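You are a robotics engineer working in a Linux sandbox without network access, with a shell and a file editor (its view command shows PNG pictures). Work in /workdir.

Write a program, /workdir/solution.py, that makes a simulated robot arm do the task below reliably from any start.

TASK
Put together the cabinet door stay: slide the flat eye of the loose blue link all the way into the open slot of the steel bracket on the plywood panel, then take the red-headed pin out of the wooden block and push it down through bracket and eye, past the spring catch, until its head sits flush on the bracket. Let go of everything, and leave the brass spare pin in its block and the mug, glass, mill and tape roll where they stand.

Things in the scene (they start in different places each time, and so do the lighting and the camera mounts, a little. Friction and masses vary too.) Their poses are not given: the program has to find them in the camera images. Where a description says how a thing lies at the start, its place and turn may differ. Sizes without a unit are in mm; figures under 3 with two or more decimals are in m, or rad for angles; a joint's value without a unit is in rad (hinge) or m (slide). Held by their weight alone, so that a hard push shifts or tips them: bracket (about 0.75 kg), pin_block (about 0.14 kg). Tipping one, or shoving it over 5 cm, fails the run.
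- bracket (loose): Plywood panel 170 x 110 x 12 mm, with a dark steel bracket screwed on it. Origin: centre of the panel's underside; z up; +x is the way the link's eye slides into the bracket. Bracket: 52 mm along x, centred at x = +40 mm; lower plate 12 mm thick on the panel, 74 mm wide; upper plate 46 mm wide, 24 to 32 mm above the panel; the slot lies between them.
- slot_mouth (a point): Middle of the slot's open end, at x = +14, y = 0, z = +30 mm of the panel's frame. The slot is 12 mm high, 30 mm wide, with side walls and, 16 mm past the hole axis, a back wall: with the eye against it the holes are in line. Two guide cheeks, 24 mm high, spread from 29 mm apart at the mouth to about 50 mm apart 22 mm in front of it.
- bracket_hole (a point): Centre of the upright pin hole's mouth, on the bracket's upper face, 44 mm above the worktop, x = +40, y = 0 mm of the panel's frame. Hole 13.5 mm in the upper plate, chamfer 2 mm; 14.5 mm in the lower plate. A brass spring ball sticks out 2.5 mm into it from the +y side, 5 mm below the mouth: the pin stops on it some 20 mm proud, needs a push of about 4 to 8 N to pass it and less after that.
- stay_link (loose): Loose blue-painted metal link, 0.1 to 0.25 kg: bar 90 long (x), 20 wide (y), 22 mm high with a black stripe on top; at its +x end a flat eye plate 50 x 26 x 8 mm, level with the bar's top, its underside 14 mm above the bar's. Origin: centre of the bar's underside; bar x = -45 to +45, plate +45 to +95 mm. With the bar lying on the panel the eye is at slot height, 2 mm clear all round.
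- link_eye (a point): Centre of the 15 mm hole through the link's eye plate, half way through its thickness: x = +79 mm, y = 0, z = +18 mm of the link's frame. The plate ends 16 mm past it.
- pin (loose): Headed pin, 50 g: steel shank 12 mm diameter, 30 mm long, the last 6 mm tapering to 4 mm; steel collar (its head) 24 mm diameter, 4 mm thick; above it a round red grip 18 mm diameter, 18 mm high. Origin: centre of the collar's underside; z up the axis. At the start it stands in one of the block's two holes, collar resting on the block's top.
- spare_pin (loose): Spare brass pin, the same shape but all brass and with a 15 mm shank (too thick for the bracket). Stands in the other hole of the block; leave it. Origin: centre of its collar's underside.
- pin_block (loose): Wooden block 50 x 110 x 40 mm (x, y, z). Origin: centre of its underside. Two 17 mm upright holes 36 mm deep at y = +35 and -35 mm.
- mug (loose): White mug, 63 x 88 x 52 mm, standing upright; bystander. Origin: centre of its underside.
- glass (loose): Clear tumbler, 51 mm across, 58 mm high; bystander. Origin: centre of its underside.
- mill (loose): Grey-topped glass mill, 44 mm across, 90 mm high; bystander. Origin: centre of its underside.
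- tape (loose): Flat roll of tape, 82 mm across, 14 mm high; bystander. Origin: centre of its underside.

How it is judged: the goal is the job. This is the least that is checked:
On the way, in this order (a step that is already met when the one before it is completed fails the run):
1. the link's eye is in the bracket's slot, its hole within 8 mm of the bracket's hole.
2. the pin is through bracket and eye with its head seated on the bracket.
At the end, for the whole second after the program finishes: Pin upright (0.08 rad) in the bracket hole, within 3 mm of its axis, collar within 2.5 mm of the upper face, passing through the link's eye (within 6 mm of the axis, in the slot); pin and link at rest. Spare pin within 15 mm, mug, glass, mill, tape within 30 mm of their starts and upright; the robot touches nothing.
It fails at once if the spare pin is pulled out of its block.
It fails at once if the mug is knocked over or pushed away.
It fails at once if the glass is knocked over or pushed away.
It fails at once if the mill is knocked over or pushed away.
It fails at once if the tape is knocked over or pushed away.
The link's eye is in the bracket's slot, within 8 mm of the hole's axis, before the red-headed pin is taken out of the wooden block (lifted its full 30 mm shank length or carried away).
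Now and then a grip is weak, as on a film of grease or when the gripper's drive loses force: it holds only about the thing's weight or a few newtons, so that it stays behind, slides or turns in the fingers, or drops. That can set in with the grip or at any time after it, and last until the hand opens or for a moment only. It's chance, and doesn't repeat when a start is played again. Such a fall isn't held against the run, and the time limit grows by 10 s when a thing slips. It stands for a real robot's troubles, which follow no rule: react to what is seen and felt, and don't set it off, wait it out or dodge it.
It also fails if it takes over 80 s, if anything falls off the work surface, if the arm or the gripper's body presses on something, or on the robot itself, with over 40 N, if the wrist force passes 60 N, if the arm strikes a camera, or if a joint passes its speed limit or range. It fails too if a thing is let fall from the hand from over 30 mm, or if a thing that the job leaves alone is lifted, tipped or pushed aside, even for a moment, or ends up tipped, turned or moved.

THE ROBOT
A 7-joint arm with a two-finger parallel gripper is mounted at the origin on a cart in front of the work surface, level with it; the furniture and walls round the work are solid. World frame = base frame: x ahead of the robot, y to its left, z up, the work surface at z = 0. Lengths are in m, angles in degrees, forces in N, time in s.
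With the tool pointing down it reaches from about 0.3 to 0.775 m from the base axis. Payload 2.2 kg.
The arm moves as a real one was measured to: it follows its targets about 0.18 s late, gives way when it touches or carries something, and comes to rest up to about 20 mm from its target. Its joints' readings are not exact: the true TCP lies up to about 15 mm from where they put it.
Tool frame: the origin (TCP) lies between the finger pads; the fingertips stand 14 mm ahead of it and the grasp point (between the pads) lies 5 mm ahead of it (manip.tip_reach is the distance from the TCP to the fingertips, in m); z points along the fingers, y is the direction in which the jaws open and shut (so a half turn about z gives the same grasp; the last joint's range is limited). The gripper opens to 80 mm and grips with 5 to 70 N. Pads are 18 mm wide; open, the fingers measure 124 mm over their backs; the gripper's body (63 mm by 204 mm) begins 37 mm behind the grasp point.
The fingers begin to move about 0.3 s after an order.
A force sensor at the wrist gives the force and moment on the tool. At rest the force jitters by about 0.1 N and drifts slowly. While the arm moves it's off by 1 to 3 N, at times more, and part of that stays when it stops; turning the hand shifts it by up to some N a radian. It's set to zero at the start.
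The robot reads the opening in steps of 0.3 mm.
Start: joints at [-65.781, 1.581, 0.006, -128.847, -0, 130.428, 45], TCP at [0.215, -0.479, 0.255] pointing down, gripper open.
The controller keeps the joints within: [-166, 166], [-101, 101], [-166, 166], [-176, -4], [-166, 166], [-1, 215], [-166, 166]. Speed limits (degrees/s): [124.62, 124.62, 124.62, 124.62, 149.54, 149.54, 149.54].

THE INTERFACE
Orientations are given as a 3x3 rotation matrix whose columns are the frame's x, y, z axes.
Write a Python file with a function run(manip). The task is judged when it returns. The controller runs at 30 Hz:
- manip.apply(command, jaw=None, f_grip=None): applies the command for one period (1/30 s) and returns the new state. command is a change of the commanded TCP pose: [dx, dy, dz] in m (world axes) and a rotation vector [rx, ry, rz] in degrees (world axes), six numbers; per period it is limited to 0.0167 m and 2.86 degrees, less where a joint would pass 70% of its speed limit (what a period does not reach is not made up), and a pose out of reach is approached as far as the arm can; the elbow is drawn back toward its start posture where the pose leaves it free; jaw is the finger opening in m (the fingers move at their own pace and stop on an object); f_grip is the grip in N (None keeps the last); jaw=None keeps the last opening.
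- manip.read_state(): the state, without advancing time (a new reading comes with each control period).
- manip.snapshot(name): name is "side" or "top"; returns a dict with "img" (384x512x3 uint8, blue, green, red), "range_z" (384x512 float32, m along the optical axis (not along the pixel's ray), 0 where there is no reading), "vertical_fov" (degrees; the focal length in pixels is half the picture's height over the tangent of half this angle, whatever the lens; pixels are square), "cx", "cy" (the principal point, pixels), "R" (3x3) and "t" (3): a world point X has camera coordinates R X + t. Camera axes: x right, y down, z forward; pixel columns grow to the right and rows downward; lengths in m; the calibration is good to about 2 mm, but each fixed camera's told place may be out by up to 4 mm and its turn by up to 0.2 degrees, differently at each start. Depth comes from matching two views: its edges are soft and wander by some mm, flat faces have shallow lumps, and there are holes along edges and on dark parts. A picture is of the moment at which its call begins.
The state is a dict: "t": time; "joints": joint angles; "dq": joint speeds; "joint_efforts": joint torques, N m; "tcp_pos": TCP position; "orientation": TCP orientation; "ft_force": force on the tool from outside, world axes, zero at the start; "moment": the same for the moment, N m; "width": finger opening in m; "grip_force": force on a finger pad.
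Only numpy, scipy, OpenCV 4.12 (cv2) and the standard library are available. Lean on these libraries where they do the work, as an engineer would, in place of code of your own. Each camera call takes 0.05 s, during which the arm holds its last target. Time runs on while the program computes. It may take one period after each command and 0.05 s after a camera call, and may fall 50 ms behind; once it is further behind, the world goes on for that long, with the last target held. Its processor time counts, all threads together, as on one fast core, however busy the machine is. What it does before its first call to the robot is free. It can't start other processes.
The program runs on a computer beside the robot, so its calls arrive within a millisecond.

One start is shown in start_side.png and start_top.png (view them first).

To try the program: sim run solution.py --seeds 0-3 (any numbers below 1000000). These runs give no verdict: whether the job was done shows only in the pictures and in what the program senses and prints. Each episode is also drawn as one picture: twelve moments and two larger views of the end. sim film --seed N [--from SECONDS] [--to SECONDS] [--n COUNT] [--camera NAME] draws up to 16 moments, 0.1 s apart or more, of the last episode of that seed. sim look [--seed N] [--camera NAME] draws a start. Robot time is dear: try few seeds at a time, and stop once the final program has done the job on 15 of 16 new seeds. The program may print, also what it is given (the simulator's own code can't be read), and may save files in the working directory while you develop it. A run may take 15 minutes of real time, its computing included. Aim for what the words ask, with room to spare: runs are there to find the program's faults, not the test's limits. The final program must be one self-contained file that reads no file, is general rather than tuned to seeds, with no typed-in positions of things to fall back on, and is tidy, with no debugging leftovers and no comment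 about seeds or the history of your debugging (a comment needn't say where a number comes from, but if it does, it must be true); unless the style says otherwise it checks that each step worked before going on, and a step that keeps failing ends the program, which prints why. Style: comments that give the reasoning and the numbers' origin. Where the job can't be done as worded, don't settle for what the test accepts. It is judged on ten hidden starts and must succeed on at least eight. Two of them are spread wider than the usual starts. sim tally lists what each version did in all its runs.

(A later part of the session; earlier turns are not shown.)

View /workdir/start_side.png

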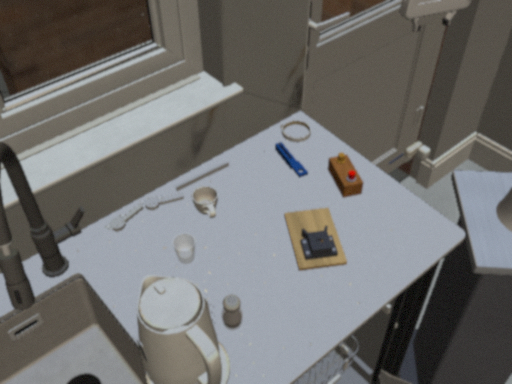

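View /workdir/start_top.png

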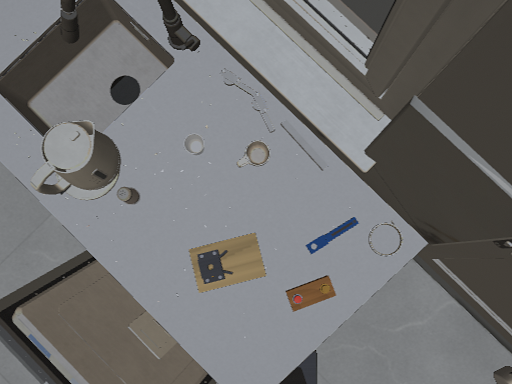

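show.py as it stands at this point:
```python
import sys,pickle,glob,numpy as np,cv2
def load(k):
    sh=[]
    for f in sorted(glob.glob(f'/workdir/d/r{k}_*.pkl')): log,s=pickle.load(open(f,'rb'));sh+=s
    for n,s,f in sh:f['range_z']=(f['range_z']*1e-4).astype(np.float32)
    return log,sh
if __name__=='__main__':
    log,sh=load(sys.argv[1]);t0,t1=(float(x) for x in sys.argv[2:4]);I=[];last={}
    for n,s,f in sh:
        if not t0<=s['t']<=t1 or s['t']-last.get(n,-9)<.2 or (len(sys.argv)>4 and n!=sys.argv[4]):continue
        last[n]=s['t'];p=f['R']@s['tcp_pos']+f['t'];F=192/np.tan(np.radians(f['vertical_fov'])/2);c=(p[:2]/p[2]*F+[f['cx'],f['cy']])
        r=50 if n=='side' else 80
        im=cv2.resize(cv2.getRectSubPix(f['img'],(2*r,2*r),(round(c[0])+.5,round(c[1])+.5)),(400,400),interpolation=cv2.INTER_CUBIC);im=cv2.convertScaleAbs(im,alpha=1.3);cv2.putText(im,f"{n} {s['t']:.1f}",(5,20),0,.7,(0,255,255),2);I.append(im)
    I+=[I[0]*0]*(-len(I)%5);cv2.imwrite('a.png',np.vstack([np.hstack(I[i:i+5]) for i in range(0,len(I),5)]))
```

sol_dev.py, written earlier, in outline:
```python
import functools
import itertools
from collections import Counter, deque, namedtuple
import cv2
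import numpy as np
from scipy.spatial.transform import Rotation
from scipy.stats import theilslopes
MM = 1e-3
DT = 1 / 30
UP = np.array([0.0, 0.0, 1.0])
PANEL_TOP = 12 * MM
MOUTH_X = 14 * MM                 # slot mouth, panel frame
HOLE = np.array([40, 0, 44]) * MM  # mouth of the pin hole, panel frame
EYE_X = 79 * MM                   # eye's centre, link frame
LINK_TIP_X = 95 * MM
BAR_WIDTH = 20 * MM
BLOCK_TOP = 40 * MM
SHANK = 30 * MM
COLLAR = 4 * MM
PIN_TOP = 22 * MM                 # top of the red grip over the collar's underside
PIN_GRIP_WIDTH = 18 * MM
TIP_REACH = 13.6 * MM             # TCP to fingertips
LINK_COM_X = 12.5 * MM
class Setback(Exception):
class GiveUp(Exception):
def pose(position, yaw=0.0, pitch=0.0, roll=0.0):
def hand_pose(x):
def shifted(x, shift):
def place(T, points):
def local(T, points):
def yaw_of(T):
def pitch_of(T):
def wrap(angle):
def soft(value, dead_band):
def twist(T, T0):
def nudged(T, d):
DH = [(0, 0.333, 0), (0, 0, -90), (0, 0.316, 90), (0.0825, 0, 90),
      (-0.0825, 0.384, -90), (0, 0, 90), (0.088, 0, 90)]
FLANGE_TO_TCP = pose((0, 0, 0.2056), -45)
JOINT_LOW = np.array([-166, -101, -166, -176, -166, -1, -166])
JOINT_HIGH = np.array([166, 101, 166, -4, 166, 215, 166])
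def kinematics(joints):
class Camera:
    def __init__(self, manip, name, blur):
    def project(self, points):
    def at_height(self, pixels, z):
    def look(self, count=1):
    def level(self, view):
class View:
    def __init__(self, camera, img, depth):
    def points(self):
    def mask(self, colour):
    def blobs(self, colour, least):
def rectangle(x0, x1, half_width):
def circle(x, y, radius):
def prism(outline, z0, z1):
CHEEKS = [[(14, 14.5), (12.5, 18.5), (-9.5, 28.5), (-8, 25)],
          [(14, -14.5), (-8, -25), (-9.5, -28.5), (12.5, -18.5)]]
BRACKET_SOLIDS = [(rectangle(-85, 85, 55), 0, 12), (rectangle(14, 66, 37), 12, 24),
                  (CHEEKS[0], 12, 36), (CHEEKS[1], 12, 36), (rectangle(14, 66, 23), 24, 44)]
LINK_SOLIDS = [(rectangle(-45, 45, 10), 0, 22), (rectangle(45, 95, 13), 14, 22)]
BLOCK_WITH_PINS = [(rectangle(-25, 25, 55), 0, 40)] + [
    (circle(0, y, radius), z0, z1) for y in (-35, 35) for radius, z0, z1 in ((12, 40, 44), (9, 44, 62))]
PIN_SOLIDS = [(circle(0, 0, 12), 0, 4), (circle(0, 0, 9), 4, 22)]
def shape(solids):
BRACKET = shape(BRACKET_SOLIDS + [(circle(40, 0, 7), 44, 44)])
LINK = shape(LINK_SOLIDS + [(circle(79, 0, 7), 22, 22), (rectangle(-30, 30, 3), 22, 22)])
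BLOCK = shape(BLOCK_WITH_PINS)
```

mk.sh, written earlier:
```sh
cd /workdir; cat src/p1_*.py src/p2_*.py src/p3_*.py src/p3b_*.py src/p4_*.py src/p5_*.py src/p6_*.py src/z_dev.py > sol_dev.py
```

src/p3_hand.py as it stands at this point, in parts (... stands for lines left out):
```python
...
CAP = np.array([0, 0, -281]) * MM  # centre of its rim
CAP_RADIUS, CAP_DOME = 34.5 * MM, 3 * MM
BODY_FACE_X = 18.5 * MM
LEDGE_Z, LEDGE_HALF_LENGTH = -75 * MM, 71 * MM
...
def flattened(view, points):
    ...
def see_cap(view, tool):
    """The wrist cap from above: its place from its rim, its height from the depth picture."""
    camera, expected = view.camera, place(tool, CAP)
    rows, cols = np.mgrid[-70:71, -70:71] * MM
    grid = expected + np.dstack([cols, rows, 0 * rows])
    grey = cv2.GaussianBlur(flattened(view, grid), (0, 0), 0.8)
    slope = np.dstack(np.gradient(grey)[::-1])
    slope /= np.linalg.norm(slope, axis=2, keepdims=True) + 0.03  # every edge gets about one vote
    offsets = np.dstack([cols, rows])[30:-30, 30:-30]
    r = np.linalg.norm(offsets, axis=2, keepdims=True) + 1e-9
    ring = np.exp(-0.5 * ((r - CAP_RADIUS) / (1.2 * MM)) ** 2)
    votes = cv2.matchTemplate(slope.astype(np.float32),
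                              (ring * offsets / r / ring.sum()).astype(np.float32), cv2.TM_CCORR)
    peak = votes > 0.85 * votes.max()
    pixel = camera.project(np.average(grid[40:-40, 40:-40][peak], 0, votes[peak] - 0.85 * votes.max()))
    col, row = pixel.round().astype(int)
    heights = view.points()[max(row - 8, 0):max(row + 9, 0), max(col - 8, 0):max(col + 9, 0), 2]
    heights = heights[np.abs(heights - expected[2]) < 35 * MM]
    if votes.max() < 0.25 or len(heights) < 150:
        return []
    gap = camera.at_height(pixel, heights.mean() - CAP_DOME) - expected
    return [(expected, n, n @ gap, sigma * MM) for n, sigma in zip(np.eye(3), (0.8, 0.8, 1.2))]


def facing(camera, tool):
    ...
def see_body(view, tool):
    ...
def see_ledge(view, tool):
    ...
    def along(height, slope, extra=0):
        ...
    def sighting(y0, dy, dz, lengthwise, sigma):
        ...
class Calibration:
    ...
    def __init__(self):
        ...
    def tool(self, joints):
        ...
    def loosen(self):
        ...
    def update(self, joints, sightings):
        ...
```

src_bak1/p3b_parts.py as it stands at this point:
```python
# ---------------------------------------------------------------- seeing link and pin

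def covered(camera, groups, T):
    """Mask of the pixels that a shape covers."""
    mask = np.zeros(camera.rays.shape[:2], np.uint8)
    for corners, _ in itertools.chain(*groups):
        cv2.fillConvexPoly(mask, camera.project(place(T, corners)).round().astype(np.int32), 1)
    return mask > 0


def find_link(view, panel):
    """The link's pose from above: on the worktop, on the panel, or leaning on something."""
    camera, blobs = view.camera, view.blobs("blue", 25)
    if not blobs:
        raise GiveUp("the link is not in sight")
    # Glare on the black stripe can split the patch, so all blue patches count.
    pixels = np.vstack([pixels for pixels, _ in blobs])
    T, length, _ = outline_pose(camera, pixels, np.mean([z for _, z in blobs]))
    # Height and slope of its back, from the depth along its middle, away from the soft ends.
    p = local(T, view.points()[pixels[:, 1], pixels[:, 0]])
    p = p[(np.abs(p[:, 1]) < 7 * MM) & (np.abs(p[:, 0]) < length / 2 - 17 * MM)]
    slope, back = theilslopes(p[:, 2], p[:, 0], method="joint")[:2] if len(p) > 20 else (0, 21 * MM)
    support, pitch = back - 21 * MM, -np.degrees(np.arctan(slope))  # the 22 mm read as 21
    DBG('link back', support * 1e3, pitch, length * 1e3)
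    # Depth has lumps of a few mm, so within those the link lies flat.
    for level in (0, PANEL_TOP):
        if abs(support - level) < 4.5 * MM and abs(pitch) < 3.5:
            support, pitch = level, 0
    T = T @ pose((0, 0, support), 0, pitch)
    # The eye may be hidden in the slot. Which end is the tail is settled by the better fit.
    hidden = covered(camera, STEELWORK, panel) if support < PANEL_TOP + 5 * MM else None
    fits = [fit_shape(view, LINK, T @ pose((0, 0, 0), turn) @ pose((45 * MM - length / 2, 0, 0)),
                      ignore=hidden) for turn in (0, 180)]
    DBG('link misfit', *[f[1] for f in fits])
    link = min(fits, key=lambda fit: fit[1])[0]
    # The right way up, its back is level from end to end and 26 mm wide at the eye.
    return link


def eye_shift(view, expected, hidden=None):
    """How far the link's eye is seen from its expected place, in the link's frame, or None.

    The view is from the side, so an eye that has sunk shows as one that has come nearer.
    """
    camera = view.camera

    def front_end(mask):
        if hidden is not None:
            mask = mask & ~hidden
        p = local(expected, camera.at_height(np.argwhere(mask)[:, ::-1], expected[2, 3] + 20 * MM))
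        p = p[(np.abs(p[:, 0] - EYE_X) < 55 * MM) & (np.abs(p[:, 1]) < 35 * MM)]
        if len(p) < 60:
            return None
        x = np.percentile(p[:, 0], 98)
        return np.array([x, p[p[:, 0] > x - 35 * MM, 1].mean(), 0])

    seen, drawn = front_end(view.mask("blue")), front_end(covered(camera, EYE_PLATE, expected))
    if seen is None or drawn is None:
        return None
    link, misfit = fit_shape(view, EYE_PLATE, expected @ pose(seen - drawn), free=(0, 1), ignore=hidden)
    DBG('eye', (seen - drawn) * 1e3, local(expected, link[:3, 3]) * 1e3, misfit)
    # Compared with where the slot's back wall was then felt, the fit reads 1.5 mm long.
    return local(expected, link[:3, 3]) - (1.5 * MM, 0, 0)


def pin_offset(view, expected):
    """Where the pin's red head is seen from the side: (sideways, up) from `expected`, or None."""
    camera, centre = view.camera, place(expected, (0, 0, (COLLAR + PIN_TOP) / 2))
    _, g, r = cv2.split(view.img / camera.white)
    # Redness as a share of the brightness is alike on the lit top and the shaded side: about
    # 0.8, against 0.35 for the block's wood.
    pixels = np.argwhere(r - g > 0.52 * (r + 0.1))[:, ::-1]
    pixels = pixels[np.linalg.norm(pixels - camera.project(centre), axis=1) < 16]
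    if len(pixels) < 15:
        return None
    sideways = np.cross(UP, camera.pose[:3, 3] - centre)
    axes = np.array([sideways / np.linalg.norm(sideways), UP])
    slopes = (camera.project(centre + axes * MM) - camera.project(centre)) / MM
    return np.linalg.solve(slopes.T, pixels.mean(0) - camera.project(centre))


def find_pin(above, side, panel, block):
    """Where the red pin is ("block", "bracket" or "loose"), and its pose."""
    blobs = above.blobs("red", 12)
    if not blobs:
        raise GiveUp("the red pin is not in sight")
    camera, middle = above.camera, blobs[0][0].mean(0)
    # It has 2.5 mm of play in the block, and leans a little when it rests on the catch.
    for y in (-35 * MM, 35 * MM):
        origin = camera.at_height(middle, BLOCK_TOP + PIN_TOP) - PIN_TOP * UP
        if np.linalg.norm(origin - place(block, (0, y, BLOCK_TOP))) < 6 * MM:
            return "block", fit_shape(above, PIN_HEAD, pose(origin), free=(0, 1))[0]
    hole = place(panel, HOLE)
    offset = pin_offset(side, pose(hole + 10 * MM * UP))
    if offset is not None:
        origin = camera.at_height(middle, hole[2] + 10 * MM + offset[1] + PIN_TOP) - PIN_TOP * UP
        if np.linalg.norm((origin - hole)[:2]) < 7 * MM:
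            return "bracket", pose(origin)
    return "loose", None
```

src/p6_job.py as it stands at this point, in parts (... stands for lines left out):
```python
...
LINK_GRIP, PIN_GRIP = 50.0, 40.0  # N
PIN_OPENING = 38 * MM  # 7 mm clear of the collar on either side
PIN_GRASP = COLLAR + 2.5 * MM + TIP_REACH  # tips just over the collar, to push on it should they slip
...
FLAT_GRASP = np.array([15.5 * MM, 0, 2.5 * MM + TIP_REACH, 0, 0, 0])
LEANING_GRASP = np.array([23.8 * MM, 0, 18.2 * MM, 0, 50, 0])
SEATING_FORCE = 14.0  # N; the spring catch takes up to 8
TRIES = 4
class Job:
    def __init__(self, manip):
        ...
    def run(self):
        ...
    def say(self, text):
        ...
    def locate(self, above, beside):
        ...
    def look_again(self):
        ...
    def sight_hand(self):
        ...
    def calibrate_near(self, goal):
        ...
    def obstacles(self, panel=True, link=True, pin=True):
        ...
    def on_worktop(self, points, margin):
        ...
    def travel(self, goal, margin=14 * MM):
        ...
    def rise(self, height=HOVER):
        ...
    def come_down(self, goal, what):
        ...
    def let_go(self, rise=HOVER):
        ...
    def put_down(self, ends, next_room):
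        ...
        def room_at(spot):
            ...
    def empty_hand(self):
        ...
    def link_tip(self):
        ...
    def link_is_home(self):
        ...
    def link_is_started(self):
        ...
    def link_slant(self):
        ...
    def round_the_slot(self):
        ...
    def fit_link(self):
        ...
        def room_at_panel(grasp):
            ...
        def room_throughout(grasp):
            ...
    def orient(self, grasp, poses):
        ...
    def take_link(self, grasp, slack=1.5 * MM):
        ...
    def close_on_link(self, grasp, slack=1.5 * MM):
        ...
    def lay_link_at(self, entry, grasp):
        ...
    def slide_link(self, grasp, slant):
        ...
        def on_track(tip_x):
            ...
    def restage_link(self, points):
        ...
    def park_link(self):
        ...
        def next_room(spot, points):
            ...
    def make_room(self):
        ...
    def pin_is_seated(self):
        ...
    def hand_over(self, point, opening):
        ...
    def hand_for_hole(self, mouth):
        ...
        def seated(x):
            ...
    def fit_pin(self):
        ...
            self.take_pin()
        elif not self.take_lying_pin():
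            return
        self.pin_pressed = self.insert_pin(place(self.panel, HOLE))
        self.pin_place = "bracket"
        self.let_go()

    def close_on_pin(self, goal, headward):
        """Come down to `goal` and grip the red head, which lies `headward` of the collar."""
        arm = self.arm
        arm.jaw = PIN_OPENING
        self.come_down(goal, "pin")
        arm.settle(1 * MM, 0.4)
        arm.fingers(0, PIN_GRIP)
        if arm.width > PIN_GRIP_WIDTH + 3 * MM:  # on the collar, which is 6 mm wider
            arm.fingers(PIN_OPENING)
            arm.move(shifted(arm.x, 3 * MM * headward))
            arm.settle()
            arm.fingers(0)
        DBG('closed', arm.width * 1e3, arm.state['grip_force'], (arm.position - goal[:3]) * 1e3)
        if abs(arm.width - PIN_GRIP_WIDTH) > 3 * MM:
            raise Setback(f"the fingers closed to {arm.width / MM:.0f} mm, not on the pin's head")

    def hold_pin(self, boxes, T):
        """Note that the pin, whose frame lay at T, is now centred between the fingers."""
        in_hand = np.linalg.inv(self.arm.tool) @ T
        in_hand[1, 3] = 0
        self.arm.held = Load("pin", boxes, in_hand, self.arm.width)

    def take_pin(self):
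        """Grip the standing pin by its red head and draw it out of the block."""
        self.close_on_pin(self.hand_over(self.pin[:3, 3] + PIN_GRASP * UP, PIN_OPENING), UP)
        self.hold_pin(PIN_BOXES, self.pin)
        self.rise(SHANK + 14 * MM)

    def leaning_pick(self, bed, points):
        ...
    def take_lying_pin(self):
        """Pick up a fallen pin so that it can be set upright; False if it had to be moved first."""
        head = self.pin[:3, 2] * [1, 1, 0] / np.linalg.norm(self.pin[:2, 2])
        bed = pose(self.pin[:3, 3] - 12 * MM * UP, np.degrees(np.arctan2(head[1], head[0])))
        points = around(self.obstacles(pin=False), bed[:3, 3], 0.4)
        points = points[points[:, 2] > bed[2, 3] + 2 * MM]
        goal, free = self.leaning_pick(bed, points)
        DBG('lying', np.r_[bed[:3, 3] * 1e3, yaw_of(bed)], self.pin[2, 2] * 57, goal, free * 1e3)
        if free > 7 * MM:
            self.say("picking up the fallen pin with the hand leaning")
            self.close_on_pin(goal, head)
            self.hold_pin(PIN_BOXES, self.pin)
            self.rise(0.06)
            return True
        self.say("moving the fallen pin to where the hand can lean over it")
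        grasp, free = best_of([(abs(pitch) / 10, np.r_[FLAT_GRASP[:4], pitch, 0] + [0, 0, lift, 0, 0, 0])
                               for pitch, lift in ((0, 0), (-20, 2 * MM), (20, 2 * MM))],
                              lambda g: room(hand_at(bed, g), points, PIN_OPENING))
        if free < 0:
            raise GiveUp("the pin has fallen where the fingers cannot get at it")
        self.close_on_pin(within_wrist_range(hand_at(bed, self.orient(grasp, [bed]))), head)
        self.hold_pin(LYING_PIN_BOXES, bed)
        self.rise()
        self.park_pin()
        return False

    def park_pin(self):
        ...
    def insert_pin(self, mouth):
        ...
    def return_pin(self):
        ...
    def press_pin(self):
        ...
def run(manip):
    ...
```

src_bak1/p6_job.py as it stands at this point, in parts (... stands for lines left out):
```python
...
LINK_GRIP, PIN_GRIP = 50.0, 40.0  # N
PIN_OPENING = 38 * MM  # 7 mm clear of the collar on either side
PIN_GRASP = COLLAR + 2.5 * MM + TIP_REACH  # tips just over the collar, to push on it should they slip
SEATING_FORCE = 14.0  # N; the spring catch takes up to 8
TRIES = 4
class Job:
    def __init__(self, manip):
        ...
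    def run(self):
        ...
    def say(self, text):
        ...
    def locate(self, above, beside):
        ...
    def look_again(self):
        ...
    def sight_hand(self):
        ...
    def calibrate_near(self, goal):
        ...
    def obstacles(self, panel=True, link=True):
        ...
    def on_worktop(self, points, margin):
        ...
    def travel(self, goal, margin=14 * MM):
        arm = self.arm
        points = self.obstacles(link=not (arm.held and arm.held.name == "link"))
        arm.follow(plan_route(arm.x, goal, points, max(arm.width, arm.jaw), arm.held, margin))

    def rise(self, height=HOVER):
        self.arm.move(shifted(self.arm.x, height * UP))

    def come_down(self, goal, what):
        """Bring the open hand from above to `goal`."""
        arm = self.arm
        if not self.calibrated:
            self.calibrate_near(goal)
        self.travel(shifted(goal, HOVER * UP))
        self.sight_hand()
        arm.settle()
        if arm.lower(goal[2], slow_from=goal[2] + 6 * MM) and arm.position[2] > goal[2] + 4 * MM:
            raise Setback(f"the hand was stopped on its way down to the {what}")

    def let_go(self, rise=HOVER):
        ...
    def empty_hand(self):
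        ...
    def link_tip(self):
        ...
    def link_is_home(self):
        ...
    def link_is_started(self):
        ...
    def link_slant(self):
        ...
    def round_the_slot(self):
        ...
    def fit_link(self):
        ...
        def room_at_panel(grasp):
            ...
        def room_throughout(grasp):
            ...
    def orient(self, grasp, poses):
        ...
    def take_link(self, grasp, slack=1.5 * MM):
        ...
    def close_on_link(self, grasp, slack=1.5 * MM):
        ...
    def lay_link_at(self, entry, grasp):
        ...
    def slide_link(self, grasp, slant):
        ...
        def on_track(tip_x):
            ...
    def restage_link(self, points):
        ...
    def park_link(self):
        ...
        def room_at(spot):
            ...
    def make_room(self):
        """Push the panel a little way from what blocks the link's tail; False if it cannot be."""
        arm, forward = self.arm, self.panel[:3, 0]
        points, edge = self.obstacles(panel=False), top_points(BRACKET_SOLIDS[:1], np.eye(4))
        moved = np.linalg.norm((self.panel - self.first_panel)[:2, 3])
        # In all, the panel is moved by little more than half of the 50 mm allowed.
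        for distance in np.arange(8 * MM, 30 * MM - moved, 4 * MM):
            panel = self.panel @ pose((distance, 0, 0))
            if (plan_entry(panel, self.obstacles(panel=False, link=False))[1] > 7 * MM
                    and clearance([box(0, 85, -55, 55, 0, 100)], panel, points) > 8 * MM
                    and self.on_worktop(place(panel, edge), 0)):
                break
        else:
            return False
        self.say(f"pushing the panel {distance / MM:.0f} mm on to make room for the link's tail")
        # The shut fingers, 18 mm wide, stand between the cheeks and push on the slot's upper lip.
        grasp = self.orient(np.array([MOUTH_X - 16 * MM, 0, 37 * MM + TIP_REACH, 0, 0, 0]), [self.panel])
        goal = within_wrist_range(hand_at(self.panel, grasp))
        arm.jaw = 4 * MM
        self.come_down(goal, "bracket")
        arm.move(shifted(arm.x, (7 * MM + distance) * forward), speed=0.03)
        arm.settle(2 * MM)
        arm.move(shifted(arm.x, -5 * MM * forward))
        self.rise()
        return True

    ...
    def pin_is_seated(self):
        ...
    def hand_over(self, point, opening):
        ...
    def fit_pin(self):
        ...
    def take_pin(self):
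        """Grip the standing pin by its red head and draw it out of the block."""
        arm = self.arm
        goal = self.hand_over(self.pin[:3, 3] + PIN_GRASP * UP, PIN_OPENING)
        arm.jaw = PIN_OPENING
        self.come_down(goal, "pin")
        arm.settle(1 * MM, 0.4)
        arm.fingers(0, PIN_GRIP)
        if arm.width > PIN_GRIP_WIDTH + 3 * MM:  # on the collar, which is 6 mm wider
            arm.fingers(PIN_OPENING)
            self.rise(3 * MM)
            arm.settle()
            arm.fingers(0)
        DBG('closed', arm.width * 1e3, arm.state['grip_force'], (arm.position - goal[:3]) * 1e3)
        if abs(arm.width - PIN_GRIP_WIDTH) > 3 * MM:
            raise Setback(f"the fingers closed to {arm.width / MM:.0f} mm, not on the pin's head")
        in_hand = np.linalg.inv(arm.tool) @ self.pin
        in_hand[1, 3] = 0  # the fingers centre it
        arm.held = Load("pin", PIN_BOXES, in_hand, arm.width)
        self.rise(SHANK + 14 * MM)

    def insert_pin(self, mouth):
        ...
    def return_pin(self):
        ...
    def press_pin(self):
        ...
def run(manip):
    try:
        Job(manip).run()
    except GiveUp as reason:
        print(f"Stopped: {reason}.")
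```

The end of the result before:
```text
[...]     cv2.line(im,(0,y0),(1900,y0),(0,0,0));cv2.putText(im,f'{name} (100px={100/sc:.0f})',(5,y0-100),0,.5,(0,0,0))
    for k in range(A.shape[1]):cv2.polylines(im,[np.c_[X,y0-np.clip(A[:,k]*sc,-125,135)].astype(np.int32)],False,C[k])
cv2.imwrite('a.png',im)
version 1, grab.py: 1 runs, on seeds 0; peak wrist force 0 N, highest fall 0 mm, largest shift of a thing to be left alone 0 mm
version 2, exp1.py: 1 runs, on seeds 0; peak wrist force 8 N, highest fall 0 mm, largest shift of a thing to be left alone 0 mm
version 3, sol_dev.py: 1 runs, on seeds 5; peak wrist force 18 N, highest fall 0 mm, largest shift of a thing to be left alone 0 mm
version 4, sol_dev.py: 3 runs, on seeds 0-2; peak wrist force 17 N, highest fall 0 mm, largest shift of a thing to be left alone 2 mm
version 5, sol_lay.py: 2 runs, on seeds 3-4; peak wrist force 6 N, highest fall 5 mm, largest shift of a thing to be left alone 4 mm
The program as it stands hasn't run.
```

```bash
cd /workdir && sed -n 292,318p src/p6_job.py; sh mk.sh; sim run sol_lay.py --seeds 6-7 | grep -v ' slide '
```

```text
        self.arm.jaw = opening_for(grasp)
        self.come_down(within_wrist_range(hand_at(self.link, grasp)), "link")
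        return self.close_on_link(grasp, slack)

    def close_on_link(self, grasp, slack=1.5 * MM):
        """An opening more than `slack` over the bar's width means that it sits askew."""
        arm = self.arm
        arm.fingers(0, LINK_GRIP)
        DBG('closed', arm.width * 1e3, arm.state['grip_force'])
        if not -3 * MM < arm.width - BAR_WIDTH < slack:
            raise Setback(f"the fingers closed to {arm.width / MM:.0f} mm, not squarely on the link")
        along, _, height = local(self.link, arm.position)
        grasp = centred(np.r_[along, 0, height, grasp[3:]])
        arm.held = Load("link", LINK_BOXES, np.linalg.inv(hand_pose(grasp)), arm.width)
        return grasp

    def lay_link_at(self, entry, grasp):
        """Carry the link to its place before the slot and lay it flat; returns the grasp."""
        arm = self.arm
        goal = within_wrist_range(hand_at(entry, grasp))
        self.travel(shifted(goal, HOVER * UP))
        shift = eye_shift(self.sight_hand(), arm.tool @ arm.held.pose)
        # The cheeks leave 5 mm on either side. Lengthwise, a slipping link tips or sinks rather
        # than slides, and up to 20 mm of that at the eye is put right on the panel.
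        if shift is None or abs(shift[1]) > 6 * MM or abs(shift[0]) > 20 * MM:
            raise Setback("the link has turned in the fingers")
        arm.settle()
seed 6: ran (60.03 s, 1.55 s of it while the program computed)
  peaks (forces smoothed over 0.04 s; joint_speed as a share of its limit): {'wrist_N': 14.72, 'joint_speed': 0.72}
  printed:
    0.56 link back 0.8 -0.5 139.4
    0.56 link misfit 4.5 12.0
    0.56 located [524.7 149.7  83. ] [ 420.9  -48.4 -177.9] [577.4  -3.2  23.9] tip [ -96.6 -152.6    0. ] block [-284.    72.9   -4. ]
      0.0 s: sliding the link in
    0.83 plan [ 0.   0.  18.6  0.   0.   0. ] 15.5 0 55.8
    3.93 sight [-2.8  1.1 -7.1] [ 0.3 -0.6 -3.2] [0.5] [-9.9  2.8 -7.7  0.3  1.4  0.2]
    5.23 sight [0.1 0.4 1.3] [-10.5   2.5  -7.2   0.2   1.4   0.1]
    7.67 closed 19.8 49.9
    9.77 sight [0.1 0.3 2. ] [-1.4 -1.6  0.9] [0.] [-10.1   2.8  -6.1   0.2   1.3   0.1]
    9.77 eye [-7.4 -0.2  0. ] [-2.2  0.4 -0. ] 5.5
    11.77 laid True [-1.1  0.2  0. ]
     11.8 s: the link has slipped a little: letting it settle on the panel and gripping again
    12.32 eye [ 0.2 -1.6  0. ] [1.5 0.1 0. ] 4.5
    12.92 closed 19.8 50.0
    13.90 panel moved [-0.6  0.2  0. ]
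    15.60 slid [57.9 -0.1 11.9] [-3.1  0.2  0. ]
    19.24 link back 10.5 -2.6 97.1
    19.24 link misfit 4.2 6.2
    19.24 located [524.6 150.   83. ] [ 420.9  -48.4 -177.9] [520.5 111.6  83.4] tip [56.4  0.  12. ] block [-284.3   72.9   -4. ]
     18.9 s: seating the pin
    20.88 sight [-0.5 -1.3  0.9] [-1.4 -1.6 -1.5] [1.5] [-10.5   4.5  -6.1   0.6   1.4  -0.1]
    22.68 closed 17.1 40.0 [-0.3  0.4 -0.1]
     27.9 s: TEST laid the pin down
    30.50 link back 9.4 -3.7 97.2
    30.50 link misfit 3.9 6.2
    30.56 located [524.6 150.   83. ] [ 422.8  -48.7 -175.9] [520.4 111.3  83.3] tip [55.9 -0.2 15.3] lying [-197.7   12.2  -32. ]
     30.2 s: seating the pin
    30.56 lying [ 493.3   -5.1    0.  -157.8] -9.4 [  0.5  -0.    0.   22.2 -50.   -0. ] -25.4
     30.2 s: moving the fallen pin to where the hand can lean over it
    32.92 sight [ 0.1 -0.5  0.4] [-10.8   3.8  -5.5   0.4   1.4  -0.1]
    34.72 closed 17.1 39.9 [ 0.   0.  -0.7]
    35.56 park [ 598.3  -40.1 -157.7] 18.6
    41.32 link back 9.3 -4.3 97.1
    41.32 link misfit 3.8 5.8
    41.39 located [524.6 150.   83. ] [ 422.8  -48.6 -175.9] [520.5 111.6  83.2] tip [56.1 -0.3 16.2] lying [-220.1  -97.3  -32. ]
     41.0 s: seating the pin
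    41.39 lying [ 599.3  -40.6    0.  -154.7] -9.4 [  0.6  -0.1   0.   25.3 -50.   -0. ] 11.2
     41.0 s: picking up the fallen pin with the hand leaning
    44.06 sight [-6.9  6.1 -5.   0.8  0.3 -0.1]
    45.89 closed 16.8 39.8 [-0.3 -0.3 -0. ]
    46.79 lean [ 0.5  0.2  0.1 15.  49.6  0. ] 13.6
    51.02 sight [-9.7  2.6 -4.9  0.7  1.7 -0.2]
    54.86 pressed [539.9 192.2  66.8] [ 1.1 -0.2 14.2]
    54.86 proud [ 0.7 -0.  -0.1]
    58.65 link back 9.6 -0.9 97.2
    58.65 link misfit 4.0 6.2
    58.65 located [524.7 150.2  83. ] [ 422.8  -48.7 -175.9] [520.5 111.7  83.2] tip [56.3 -0.3 12. ] bracket [ 0.3 -1.  -0.2]
     58.3 s: done: the link is home and the pin is seated
    END 58.6 rec 7
seed 7: ran (64.08 s, 1.51 s of it while the program computed)
  peaks (forces smoothed over 0.04 s; joint_speed as a share of its limit): {'wrist_N': 13.86, 'joint_speed': 0.72}
  printed:
    0.52 link back 0.7 -1.2 139.7
    0.52 link misfit 14.8 4.8
    0.52 located [585.8 287.7  74.3] [ 456.8    5.9 -170.2] [ 620.1   30.4 -107.2] tip [-333.5  -99.9    0. ] block [-314.5   63.    -4. ]
      0.0 s: sliding the link in
    0.82 plan [10.   0.  25.9  0.  20.   0. ] 5.3 0 1000.0
    4.05 sight [-3.5 -0.7 -7.3] [2.6 1.1 2. ] [0.3] [-9.1  1.6 -8.3  0.4  1.1  0.3]
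    5.42 sight [ 0.9 -1.9 -0.2] [ 2.9  2.7 -0.6] [-0.2] [-8.1  3.6 -8.6  0.8  1.   0.3]
    8.08 closed 19.2 50.0
    12.08 sight [ 0.9  7.7 -2.4] [] [] [ -9.2  -0.8 -10.3  -0.    1.3   0.1]
    12.08 eye [-6.5  2.   0. ] [-1.7  3.   0. ] 8.6
    14.35 laid True [-0.3 -0.  -2. ]
    15.38 panel moved [-0.3 -0.2  0. ]
    16.81 slid [56.  -1.2 11.7] [-2.6 -0.1  2.6]
    20.79 link back 11.1 -4.9 100.0
    20.79 link misfit 6.5 9.1
    20.79 located [585.7 287.9  74.4] [ 456.8    5.9 -170.2] [574.7 250.7  75.5] tip [55.9  2.3 18.8] block [-314.6   63.2   -4. ]
     20.4 s: seating the pin
    22.81 sight [-2.   0.4  3.3] [ 0.8  0.  -0.5] [1.4] [-10.    0.1  -7.2   0.1   1.2   0.2]
    24.54 closed 17.1 40.0 [-0.4 -0.2  0.4]
     29.5 s: TEST laid the pin down
    32.54 link back 11.7 -2.2 100.0
    32.54 link misfit 6.5 10.0
    32.61 located [585.7 287.9  74.4] [ 457.9    6.1 -171.4] [574.6 250.   75.5] tip [55.6  2.3 12. ] lying [-182.6   99.4  -32. ]
     32.2 s: seating the pin
    32.61 lying [ 451.6  177.2    0.  -131.1] -9.4 [  0.4   0.2   0.   48.9 -50.   -0. ] -18.4
     32.2 s: moving the fallen pin to where the hand can lean over it
    35.44 sight [-0.8  0.8  0.3] [0.8 0.3 0.3] [1.] [-11.    0.2  -6.   -0.    1.2   0.3]
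    37.24 closed 17.1 40.0 [-0.2  0.6 -1.4]
    37.84 park [ 416.4  212.  -131.1] 18.6
    43.90 link back 11.0 -5.4 100.0
    43.90 link misfit 7.6 9.0
    43.95 located [585.7 287.9  74.4] [ 457.9    6.1 -171.4] [574.9 250.8  75.7] tip [55.9  2.6 19.5] lying [-156.9  141.7  -32. ]
     43.6 s: seating the pin
    43.95 lying [ 417.8  213.3    0.  -129.9] -9.4 [  0.4   0.2   0.   50.1 -50.   -0. ] 14.2
     43.6 s: picking up the fallen pin with the hand leaning
    46.82 sight [-9.4 -1.2 -5.6 -0.3  0.5  0.1]
    49.58 closed 16.8 40.0 [-0.4 -0.1 -0.4]
    50.48 lean [  0.6   0.3   0.1 105.   49.6   0. ] 9.5
    54.63 sight [ -8.4  -3.7 -10.   -0.6   1.4  -0.1]
    58.33 pressed [595.2 335.1  61.1] [-1.4 -0.7 14.4]
    58.33 proud [ 1.3 -0.7 -5.8]
    62.64 link back 10.1 -5.4 100.0
    62.64 link misfit 7.9 8.6
    62.69 located [585.7 288.1  74.5] [ 457.9    6.1 -171.4] [574.9 250.5  74.8] tip [55.5  1.  18.6] bracket [ 0.2 -0.5 -0.7]
     62.3 s: done: the link is home and the pin is seated
    END 62.7 rec 6
seed 6 drawn, picture: /workdir/pics/film_10_6.png
seed 7 drawn, picture: /workdir/pics/film_10_7.png
2 run
```

View /workdir/pics/film_10_7.png

```bash
cd /workdir && cat rp.py t16.py t11.py; python show.py 6 11 13
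```

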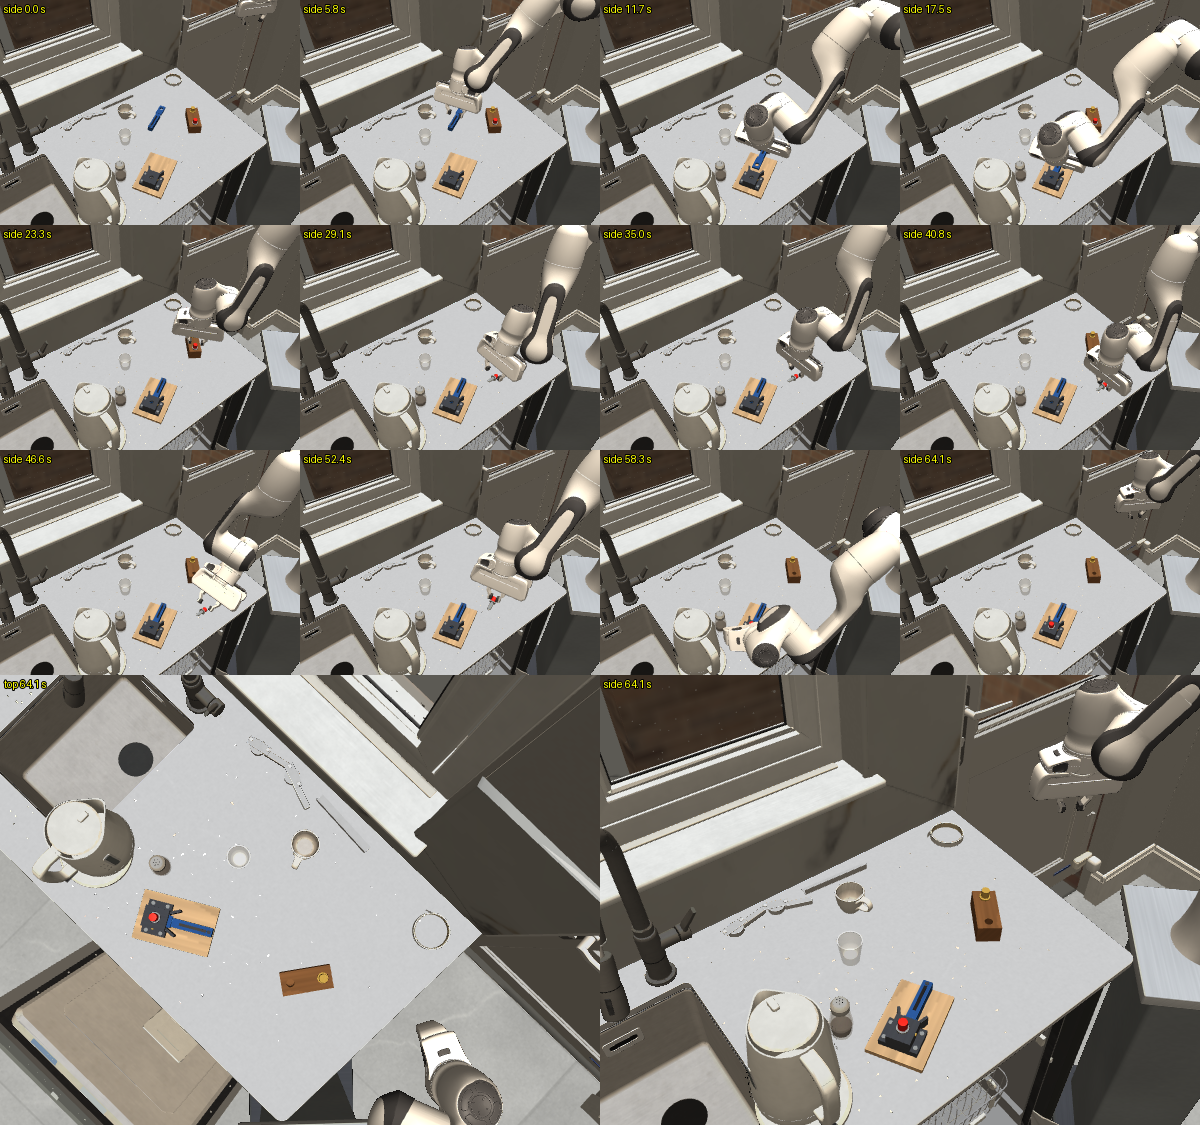

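```text
# replay helpers: rebuild cameras and views from a recording
from sol_dev import *
from show import load
class Src:
    def __init__(s,sh): s.sh=sh;s.i=0
    def snapshot(s,n):
        while s.sh[s.i][0]!=n:s.i+=1
        s.i+=1;return s.sh[s.i-1][2]
    def read_state(s): return s.sh[max(s.i-1,0)][1]
def open_rec(k):
    log,sh=load(k);src=Src(sh);j=Job(src)
    views=[]
    for n,s,f in sh[src.i:]:
        c=j.top if n=='top' else j.side;views.append((n,s,View(c,f['img'].astype(np.float32),np.where(f['range_z']>0,f['range_z'],np.float32('nan')))))
    return j,log,views
from rp import *
import sol_dev as S
for k in range(6):
    D=S.DBG;S.DBG=lambda *a:None
    j,log,V=open_rec(k)
    tv=[v for n,s,v in V if n=='top'][-1];sv=[v for n,s,v in V if n=='side'][-1];S.DBG=D
    j.locate(tv,sv)
    if j.pin_place=='lying':
        head=j.pin[:3,2]*[1,1,0];bed=pose(j.pin[:3,3]-.012*UP,np.degrees(np.arctan2(head[1],head[0])));P=j.obstacles(pin=False)
        print(yaw_of(bed),j.pin[2,2]*57,j.leaning_pick(bed,P))
        print([round(max(j.leaning_pick(pose(bed[:3,3],a),j.clutter)[1]*1e3,-99)) for a in range(0,360,30)])
        for g in (LEANING_GRASP,half_turn(LEANING_GRASP)):
            x=hand_at(bed,g);j.arm.x=x;j.arm.tool=hand_pose(x);j.hold_pin(PIN_BOXES,j.pin);h=j.hand_for_hole(place(j.panel,HOLE));print((hand_pose(h)@j.arm.held.pose)[:3,2:].T*100)
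# plan-only dry run on all pictured layouts (kinematic stand-in, no robot)
import sys,time,io,contextlib,pickle,numpy as np
import st,sol_dev as S
from sol_dev import *
from multiprocessing import Pool
class KArm(Arm):
    def __init__(s):
        s.x=np.array([.215,-.479,.253,-65.8,0,0]);s.width=s.jaw=.08;s.held=None;s.t=0;s.force=s.zero=np.zeros(3);s.grip=40;s.worst=1;s.where=None;s.past=deque(maxlen=6);s.step()
    def step(s,x=None,pushing=None,weight=0):
        if x is not None:s.x=np.array(x)
        s.tool=hand_pose(s.x);s.position=s.x[:3];s.t+=DT;s.state=dict(t=s.t,grip_force=0)
        if x is not None and hasattr(s,'job') and round(s.t*30)%2:
            P=np.vstack([s.job.clutter,top_points(BLOCK_WITH_PINS,s.job.block)] if not s.job.link_is_home() else [s.job.clutter]);r=room(s.x,P,max(s.jaw,s.width),s.held if s.held and s.held.name=='link' else None)
            if r<s.worst:s.worst=r;s.where=(round(s.t,1),s.x[:3].round(3))
    def settle(s,*a):s.wait(.5)
    def lower(s,z,slow_from):
        z+=.006*bool(s.held);[s.step(x) for x in np.linspace(s.x,np.r_[s.x[:2],z,s.x[3:]],30)];return bool(s.held)
    def press(s,floor,*a,**k):s.wait(2.5);s.step(np.r_[s.x[:2],floor+.012,s.x[3:]])
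    def fingers(s,o,f=None):s.jaw=o;s.held=None;s.width=max(o,.019);s.wait(.6)
    def follow(s,p):
        s.width=max(s.jaw,.019);Arm.follow(s,p)
def one(seed):
    o=st.out[seed];j=Job.__new__(Job);j.arm=KArm();j.arm.job=j;j.top,j.side=st.top,st.side
    j.panel=j.first_panel=o['panel'];j.block,j.link,j.pin,j.pin_place=o['block'],o['link'],pose(o['pin']),'block';j.clutter=st.clutter(seed)
    j.inland=cv2.distanceTransform(cv2.medianBlur((~(st.vt.points()[...,2]<-.015)).astype(np.uint8),9),cv2.DIST_L2,5);j.calibrated=j.pin_pressed=False
    def sight():j.calibrated=True;j.arm.wait(.4)
    j.sight_hand=sight;S.eye_shift=lambda *a:np.zeros(3);S.pin_offset=lambda *a:None;S.fit_shape=lambda v,g,T,*a:(T,1)
    mr=j.make_room
    def make():
        x=mr()
        if x:j.panel=j.panel@pose((local(j.panel,j.arm.position)[0]+.005+.009-.014,0,0))
        return x
    j.make_room=make
    def loc(*a):
        if j.link_is_started():j.link=link_on_panel(j.panel,HOME_TIP_X)
    j.locate=loc;b=io.StringIO();t=time.process_time();cpu=[0];sp=j.arm.step
    with contextlib.redirect_stdout(b):
        try:j.run()
        except GiveUp as e:print('GIVEUP',e)
    L=[l.strip() for l in b.getvalue().split('\n') if any(k in l for k in('plan','restage','park','GIVEUP','pushing','did not','stopped'))]
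    return seed,round(j.arm.t,1),round(j.arm.worst*1e3,1),j.arm.where,round(time.process_time()-t,1),L
if __name__=='__main__':
    with Pool(4) as P:R=P.map(one,list(st.out))
    print('time',np.percentile([r[1] for r in R],[0,50,90,100]),'cpu',np.percentile([r[4] for r in R],[0,50,90,100]))
    for r in R:
        if r[2]<5 or len(r[5])>1:print(*r)
```

```bash
cd /workdir && cat grips.py; python grips.py 0 1 2 3 4 5 6 7
```

View /workdir/a.png

```text
import sys,pickle,numpy as np
for k in sys.argv[1:]:
    log,_=pickle.load(open(f'd/r{k}_0.pkl','rb'));prev=None;out=[]
    for s in log:
        if s['jaw']==0:
            c=(s['grip_force'],s['width']*1e3)
            if s['grip_force']>0 or prev is not None:
                if prev is None or abs(c[0]-prev[0])>4 or abs(c[1]-prev[1])>.7:out.append(f"{s['t']:.2f}:{c[0]:.1f}N/{c[1]:.1f}");prev=c
        elif prev is not None: prev=None;out.append('|')
    print(k,*out)
0 7.25:50.0N/19.5 | 19.59:40.0N/17.1 |
1 7.38:0.0N/24.4 7.41:0.2N/20.9 7.44:49.9N/19.5 | 23.88:40.0N/17.1 |
2 7.68:0.2N/61.0 7.72:0.1N/57.7 7.75:0.1N/54.5 7.78:0.1N/50.9 7.82:0.1N/47.7 7.85:0.1N/44.4 7.88:0.1N/40.9 7.92:0.1N/37.7 7.95:0.1N/34.4 7.98:0.1N/30.9 8.02:0.1N/27.6 8.05:0.1N/24.4 8.08:46.2N/22.0 | 21.31:0.0N/20.9 21.34:50.0N/19.8 | 34.89:0.0N/19.0 34.92:40.0N/17.1 |
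3 7.64:1.2N/61.0 7.67:0.3N/57.7 7.71:0.2N/54.5 7.74:0.2N/50.9 7.78:0.2N/47.7 7.81:0.2N/44.4 7.84:0.2N/40.9 7.88:0.2N/37.7 7.91:0.2N/34.4 7.94:0.2N/30.9 7.97:0.2N/27.6 8.01:0.2N/24.4 8.04:0.2N/21.1 8.07:49.9N/19.8 | 20.22:0.0N/20.9 20.25:49.9N/19.8 22.98:21.8N/19.8 23.02:13.8N/19.8 23.05:50.1N/19.8 27.95:5.0N/20.1 | 37.02:0.6N/24.4 37.06:0.2N/20.9 37.09:50.0N/19.8 | 52.48:40.0N/17.1 54.52:31.1N/17.1 54.55:20.0N/17.3 |
4 6.92:49.9N/19.8 | 22.13:40.0N/17.1 22.77:15.1N/17.3 22.83:10.5N/17.6 |
5 7.69:0.0N/20.9 7.72:49.8N/19.8 7.89:44.6N/19.8 7.92:36.4N/19.8 8.29:50.0N/19.8 | 13.04:50.0N/19.8 13.24:15.8N/19.8 13.28:6.8N/20.1 | 23.12:50.0N/19.8 | 32.47:0.4N/19.0 32.50:40.0N/17.1 |
6 7.92:0.2N/24.4 7.95:0.1N/20.9 7.98:50.0N/19.2 | 24.44:40.0N/17.1 24.84:12.6N/17.6 24.88:5.0N/17.6 25.01:40.0N/16.8 | 37.11:0.1N/19.0 37.14:40.0N/17.1 | 49.48:40.0N/16.8 54.67:20.0N/17.1 |
7 7.53:0.5N/20.9 7.57:49.9N/19.8 | 12.82:50.0N/19.8 | 22.57:40.0N/17.1 22.77:23.1N/17.3 22.81:14.5N/17.6 | 34.58:0.1N/19.0 34.62:39.9N/17.1 | 45.76:0.1N/19.0 45.79:39.9N/16.8 51.06:19.9N/17.3 |
```

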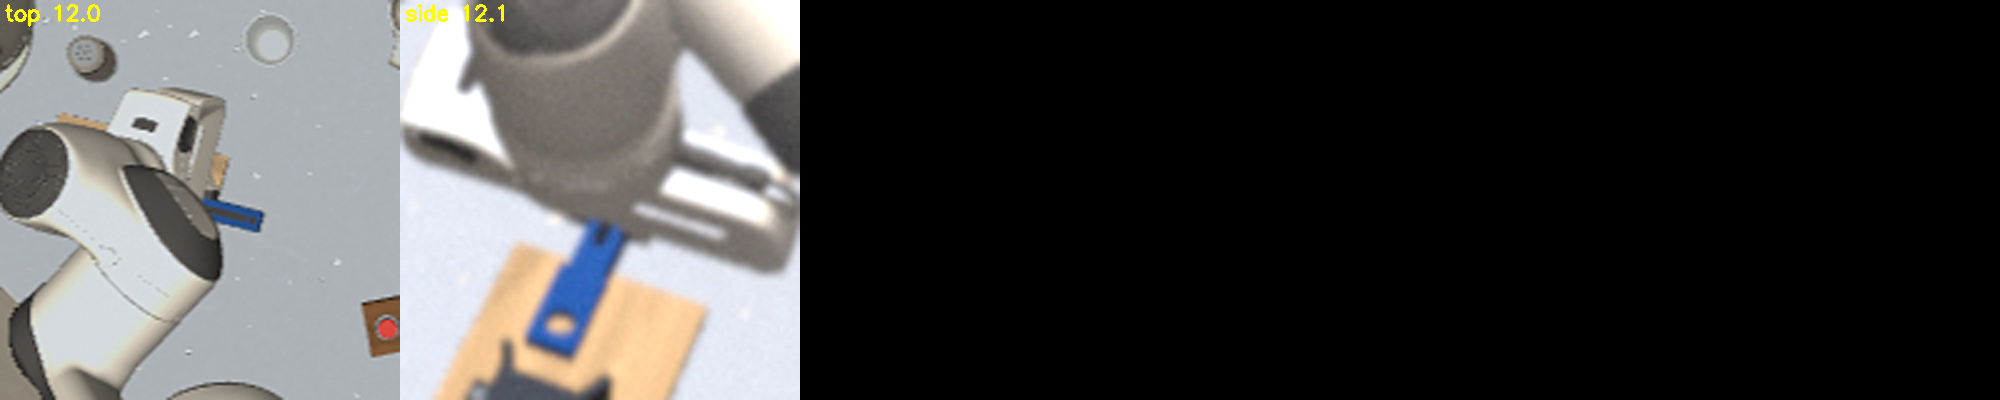

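```bash
cd /workdir && rm -rf src_bak2 && cp -r src src_bak2 && python - <<'E'
import re
def sub(f,a,b):
    s=open(f).read(); assert s.count(a)==1,(f,a,s.count(a)); open(f,'w').write(s.replace(a,b))
sub('src/p3_hand.py',"grid = expected + np.dstack([cols, rows, 0 * rows])","grid = place(tool, CAP + np.dstack([cols, rows, 0 * rows]))")
sub('src/p3b_parts.py',"""    p = p[(np.abs(p[:, 1]) < 7 * MM) & (np.abs(p[:, 0]) < length / 2 - 17 * MM)]
""","""    span = length / 2 - 17 * MM
    p = p[(np.abs(p[:, 1]) < 7 * MM) & (np.abs(p[:, 0]) < span)]
""")
sub('src/p3b_parts.py',"""    # Depth has lumps of a few mm, so within those the link lies flat.
""","""    # Depth has lumps of up to about 4 mm, so within those the link lies flat.
""")
sub('src/p3b_parts.py',"if abs(support - level) < 4.5 * MM and abs(pitch) < 3.5:","if max(abs(support - level), abs(slope) * span) < 5 * MM:")
sub('src/p3b_parts.py',"""    link = min(fits, key=lambda fit: fit[1])[0]
    # The right way up, its back is level from end to end and 26 mm wide at the eye.
    return link
""","""    return min(fits, key=lambda fit: fit[1])[0]
""")
sub('src/p6_job.py','''    def close_on_pin(self, goal, headward):
        """Come down to `goal` and grip the red head, which lies `headward` of the collar."""
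        arm = self.arm
        arm.jaw = PIN_OPENING
        self.come_down(goal, "pin")
        arm.settle(1 * MM, 0.4)
''','''    def close_on_pin(self, boxes, T, headward):
        """Grip the red head, which lies `headward` of the collar; `boxes` have their frame at T."""
        arm = self.arm
        arm.settle(1 * MM, 0.4)
''')
sub('src/p6_job.py',"""        DBG('closed', arm.width * 1e3, arm.state['grip_force'], (arm.position - goal[:3]) * 1e3)
""","""        DBG('closed', arm.width * 1e3, arm.state['grip_force'])
""")
sub('src/p6_job.py','''
    def hold_pin(self, boxes, T):
        """Note that the pin, whose frame lay at T, is now centred between the fingers."""
        in_hand = np.linalg.inv(self.arm.tool) @ T
        in_hand[1, 3] = 0
        self.arm.held = Load("pin", boxes, in_hand, self.arm.width)
''','''        in_hand = np.linalg.inv(arm.tool) @ T
        in_hand[1, 3] = 0  # the fingers have centred it
        arm.held = Load("pin", boxes, in_hand, arm.width)
''')
sub('src/p6_job.py','''        self.close_on_pin(self.hand_over(self.pin[:3, 3] + PIN_GRASP * UP, PIN_OPENING), UP)
        self.hold_pin(PIN_BOXES, self.pin)
        self.rise(SHANK + 14 * MM)
''','''        arm, goal = self.arm, self.hand_over(self.pin[:3, 3] + PIN_GRASP * UP, PIN_OPENING)
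        self.come_down(goal, PIN_OPENING, "pin")
        for _ in range(TRIES):
            self.close_on_pin(PIN_BOXES, self.pin, UP)
            self.rise(SHANK + 14 * MM)
            if arm.state["grip_force"] > PIN_GRIP / 2:
                return
            self.say("the pads feel a weak grip: putting the pin back to grip it anew")
            arm.lower(goal[2], slow_from=goal[2] + 10 * MM)
            # It can have slid down in the fingers by no more than the length of its head.
            if arm.position[2] > goal[2] + PIN_TOP:
                self.rise(14 * MM)
                raise Setback("the pin did not go back into the block")
            arm.fingers(PIN_OPENING)
            arm.lower(goal[2], slow_from=goal[2] + 6 * MM)
        raise Setback("the fingers get no firm grip on the pin")
''')
sub('src/p6_job.py','''            self.close_on_pin(goal, head)
            self.hold_pin(PIN_BOXES, self.pin)
''','''            self.come_down(goal, PIN_OPENING, "pin")
            self.close_on_pin(PIN_BOXES, self.pin, head)
''')
sub('src/p6_job.py','''        self.close_on_pin(within_wrist_range(hand_at(bed, self.orient(grasp, [bed]))), head)
        self.hold_pin(LYING_PIN_BOXES, bed)
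''','''        self.come_down(within_wrist_range(hand_at(bed, self.orient(grasp, [bed]))), PIN_OPENING, "pin")
        self.close_on_pin(LYING_PIN_BOXES, bed, head)
''')
sub('src/p6_job.py','''    def come_down(self, goal, what):
        """Bring the open hand from above to `goal`."""
        arm = self.arm
''','''    def come_down(self, goal, opening, what):
        """Bring the empty hand from above to `goal`."""
        arm = self.arm
        arm.jaw = opening
''')
sub('src/p6_job.py','''        self.arm.jaw = opening_for(grasp)
        self.come_down(within_wrist_range(hand_at(self.link, grasp)), "link")
''','''        self.come_down(within_wrist_range(hand_at(self.link, grasp)), opening_for(grasp), "link")
''')
sub('src/p6_job.py','''        arm.jaw = 4 * MM
        self.come_down(goal, "bracket")
''','''        self.come_down(goal, 4 * MM, "bracket")
''')
sub('src/p6_job.py',"    except GiveUp as reason:\n        print","    except (GiveUp, Setback) as reason:\n        print")
E
sh mk.sh; cat > t17.py <<'E'
from rp import *
import sol_dev as S,sys
S.DBG=lambda *a:None
for k in sys.argv[1:]:
    j,log,V=open_rec(k);c=Calibration()
    for (n,s,v),(n2,s2,v2) in zip(V,V[1:]):
        if n=='top' and n2=='side' and np.linalg.norm(s['tcp_pos'][:2]-[.29,-.24])>.06:
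            T=c.tool(s['joints'])[0];tilt=np.degrees(np.arccos(-T[2,2]))
            looks=[(see_cap,v)] if tilt<float(25) else []
            if facing(j.side,T)>.57 and tilt<35:looks+=[(see_ledge,v2),(see_body,v2)]
            c.loosen();o=[]
            for f,w in looks:
                r=f(w,c.tool(s['joints'])[0]);c.update(s['joints'],r);o.append(np.array([x[2] for x in r])*1e3)
            if tilt>25:o.append(('cap?',np.array([x[2] for x in see_cap(v,T)])*1e3))
            print(k,round(s['t'],1),'tilt',round(tilt),*o,(c.tool(s['joints'])[0][:3,3]-s['tcp_pos'])*1e3)
E
python t17.py 6 7 3
```

```text
6 4.0 tilt 0 [-3.5 -0.  -7.7] [2.2 0.7 1.8] [0.2] [-9.3  1.8 -8.4]
6 5.4 tilt 20 [0.1 0.1 0.9] [ 2.2  2.  -1.2] [1.1] [-8.3  4.  -8.2]
6 12.0 tilt 20 [-1.   2.5  1. ] [] [] [-9.8  1.7 -8.1]
6 22.8 tilt 0 [-1.  -1.5  0.9] [ 0.5 -0.3 -0.5] [0.5] [-9.6  1.1 -6.3]
6 35.4 tilt 0 [-0.5 -0.1 -0.3] [0.9 0.3 0.3] [0.8] [-10.7   0.3  -5.8]
6 46.8 tilt 50 ('cap?', array([ 1.4, -1.9,  6.2])) [-9.  -0.5 -4.9]
6 54.6 tilt 49 ('cap?', array([], dtype=float64)) [-9.5 -1.6 -8.2]
7 3.9 tilt 0 [-2.8  1.4 -7.6] [ 0.5 -0.4 -3.1] [0.8] [-10.1   3.   -7.9]
7 5.2 tilt 0 [ 0.2 -0.3  1.3] [-10.8   2.5  -7.5]
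7 9.7 tilt 0 [0.4 0.3 2.2] [-1.6 -1.7  0.9] [0.2] [-10.2   2.8  -6.3]
7 20.8 tilt 0 [-0.5 -0.9  0.8] [-1.2 -1.5 -1.5] [1.5] [-10.7   4.7  -6.2]
7 32.9 tilt 0 [ 0.  -0.6  0.1] [-11.    3.8  -5.8]
7 44.0 tilt 50 ('cap?', array([], dtype=float64)) [-7.1  6.1 -5.3]
7 51.0 tilt 49 ('cap?', array([-1. ,  3.2, 13.6])) [-9.5  2.4 -5.2]
3 3.9 tilt 0 [ 3.1 -0.1 -7.5] [-0.9 -2.  -4.2] [-0.7] [-4.7  3.5 -9. ]
3 5.4 tilt 0 [ 0.6 -0.9  2.1] [-5.1  3.3 -9. ]
3 18.3 tilt 0 [0.1 0.2 0.7] [-5.   3.9 -8.3]
3 23.5 tilt 0 [0.3 2.8 0.9] [-0.9 -1.1  1.6] [1.2] [-4.4  0.9 -6.6]
3 35.1 tilt 0 [-0.7 -0.5  0.6] [-0.3 -0.6  0.3] [-1.1] [-4.7  2.4 -7.3]
3 39.2 tilt 0 [-0.5  0.1  1.9] [-0.7 -1.   0.2] [0.3] [-4.4  1.7 -6.2]
3 49.6 tilt 0 [-0.7 -0.9 -0.7] [-1.9 -1.9  1. ] [0.6] [-3.5  4.7 -7.2]
3 55.9 tilt 0 [ 0.2 -0.4  1.9] [0.6 0.1 1. ] [-1.3] [-3.2  1.  -7.7]
```

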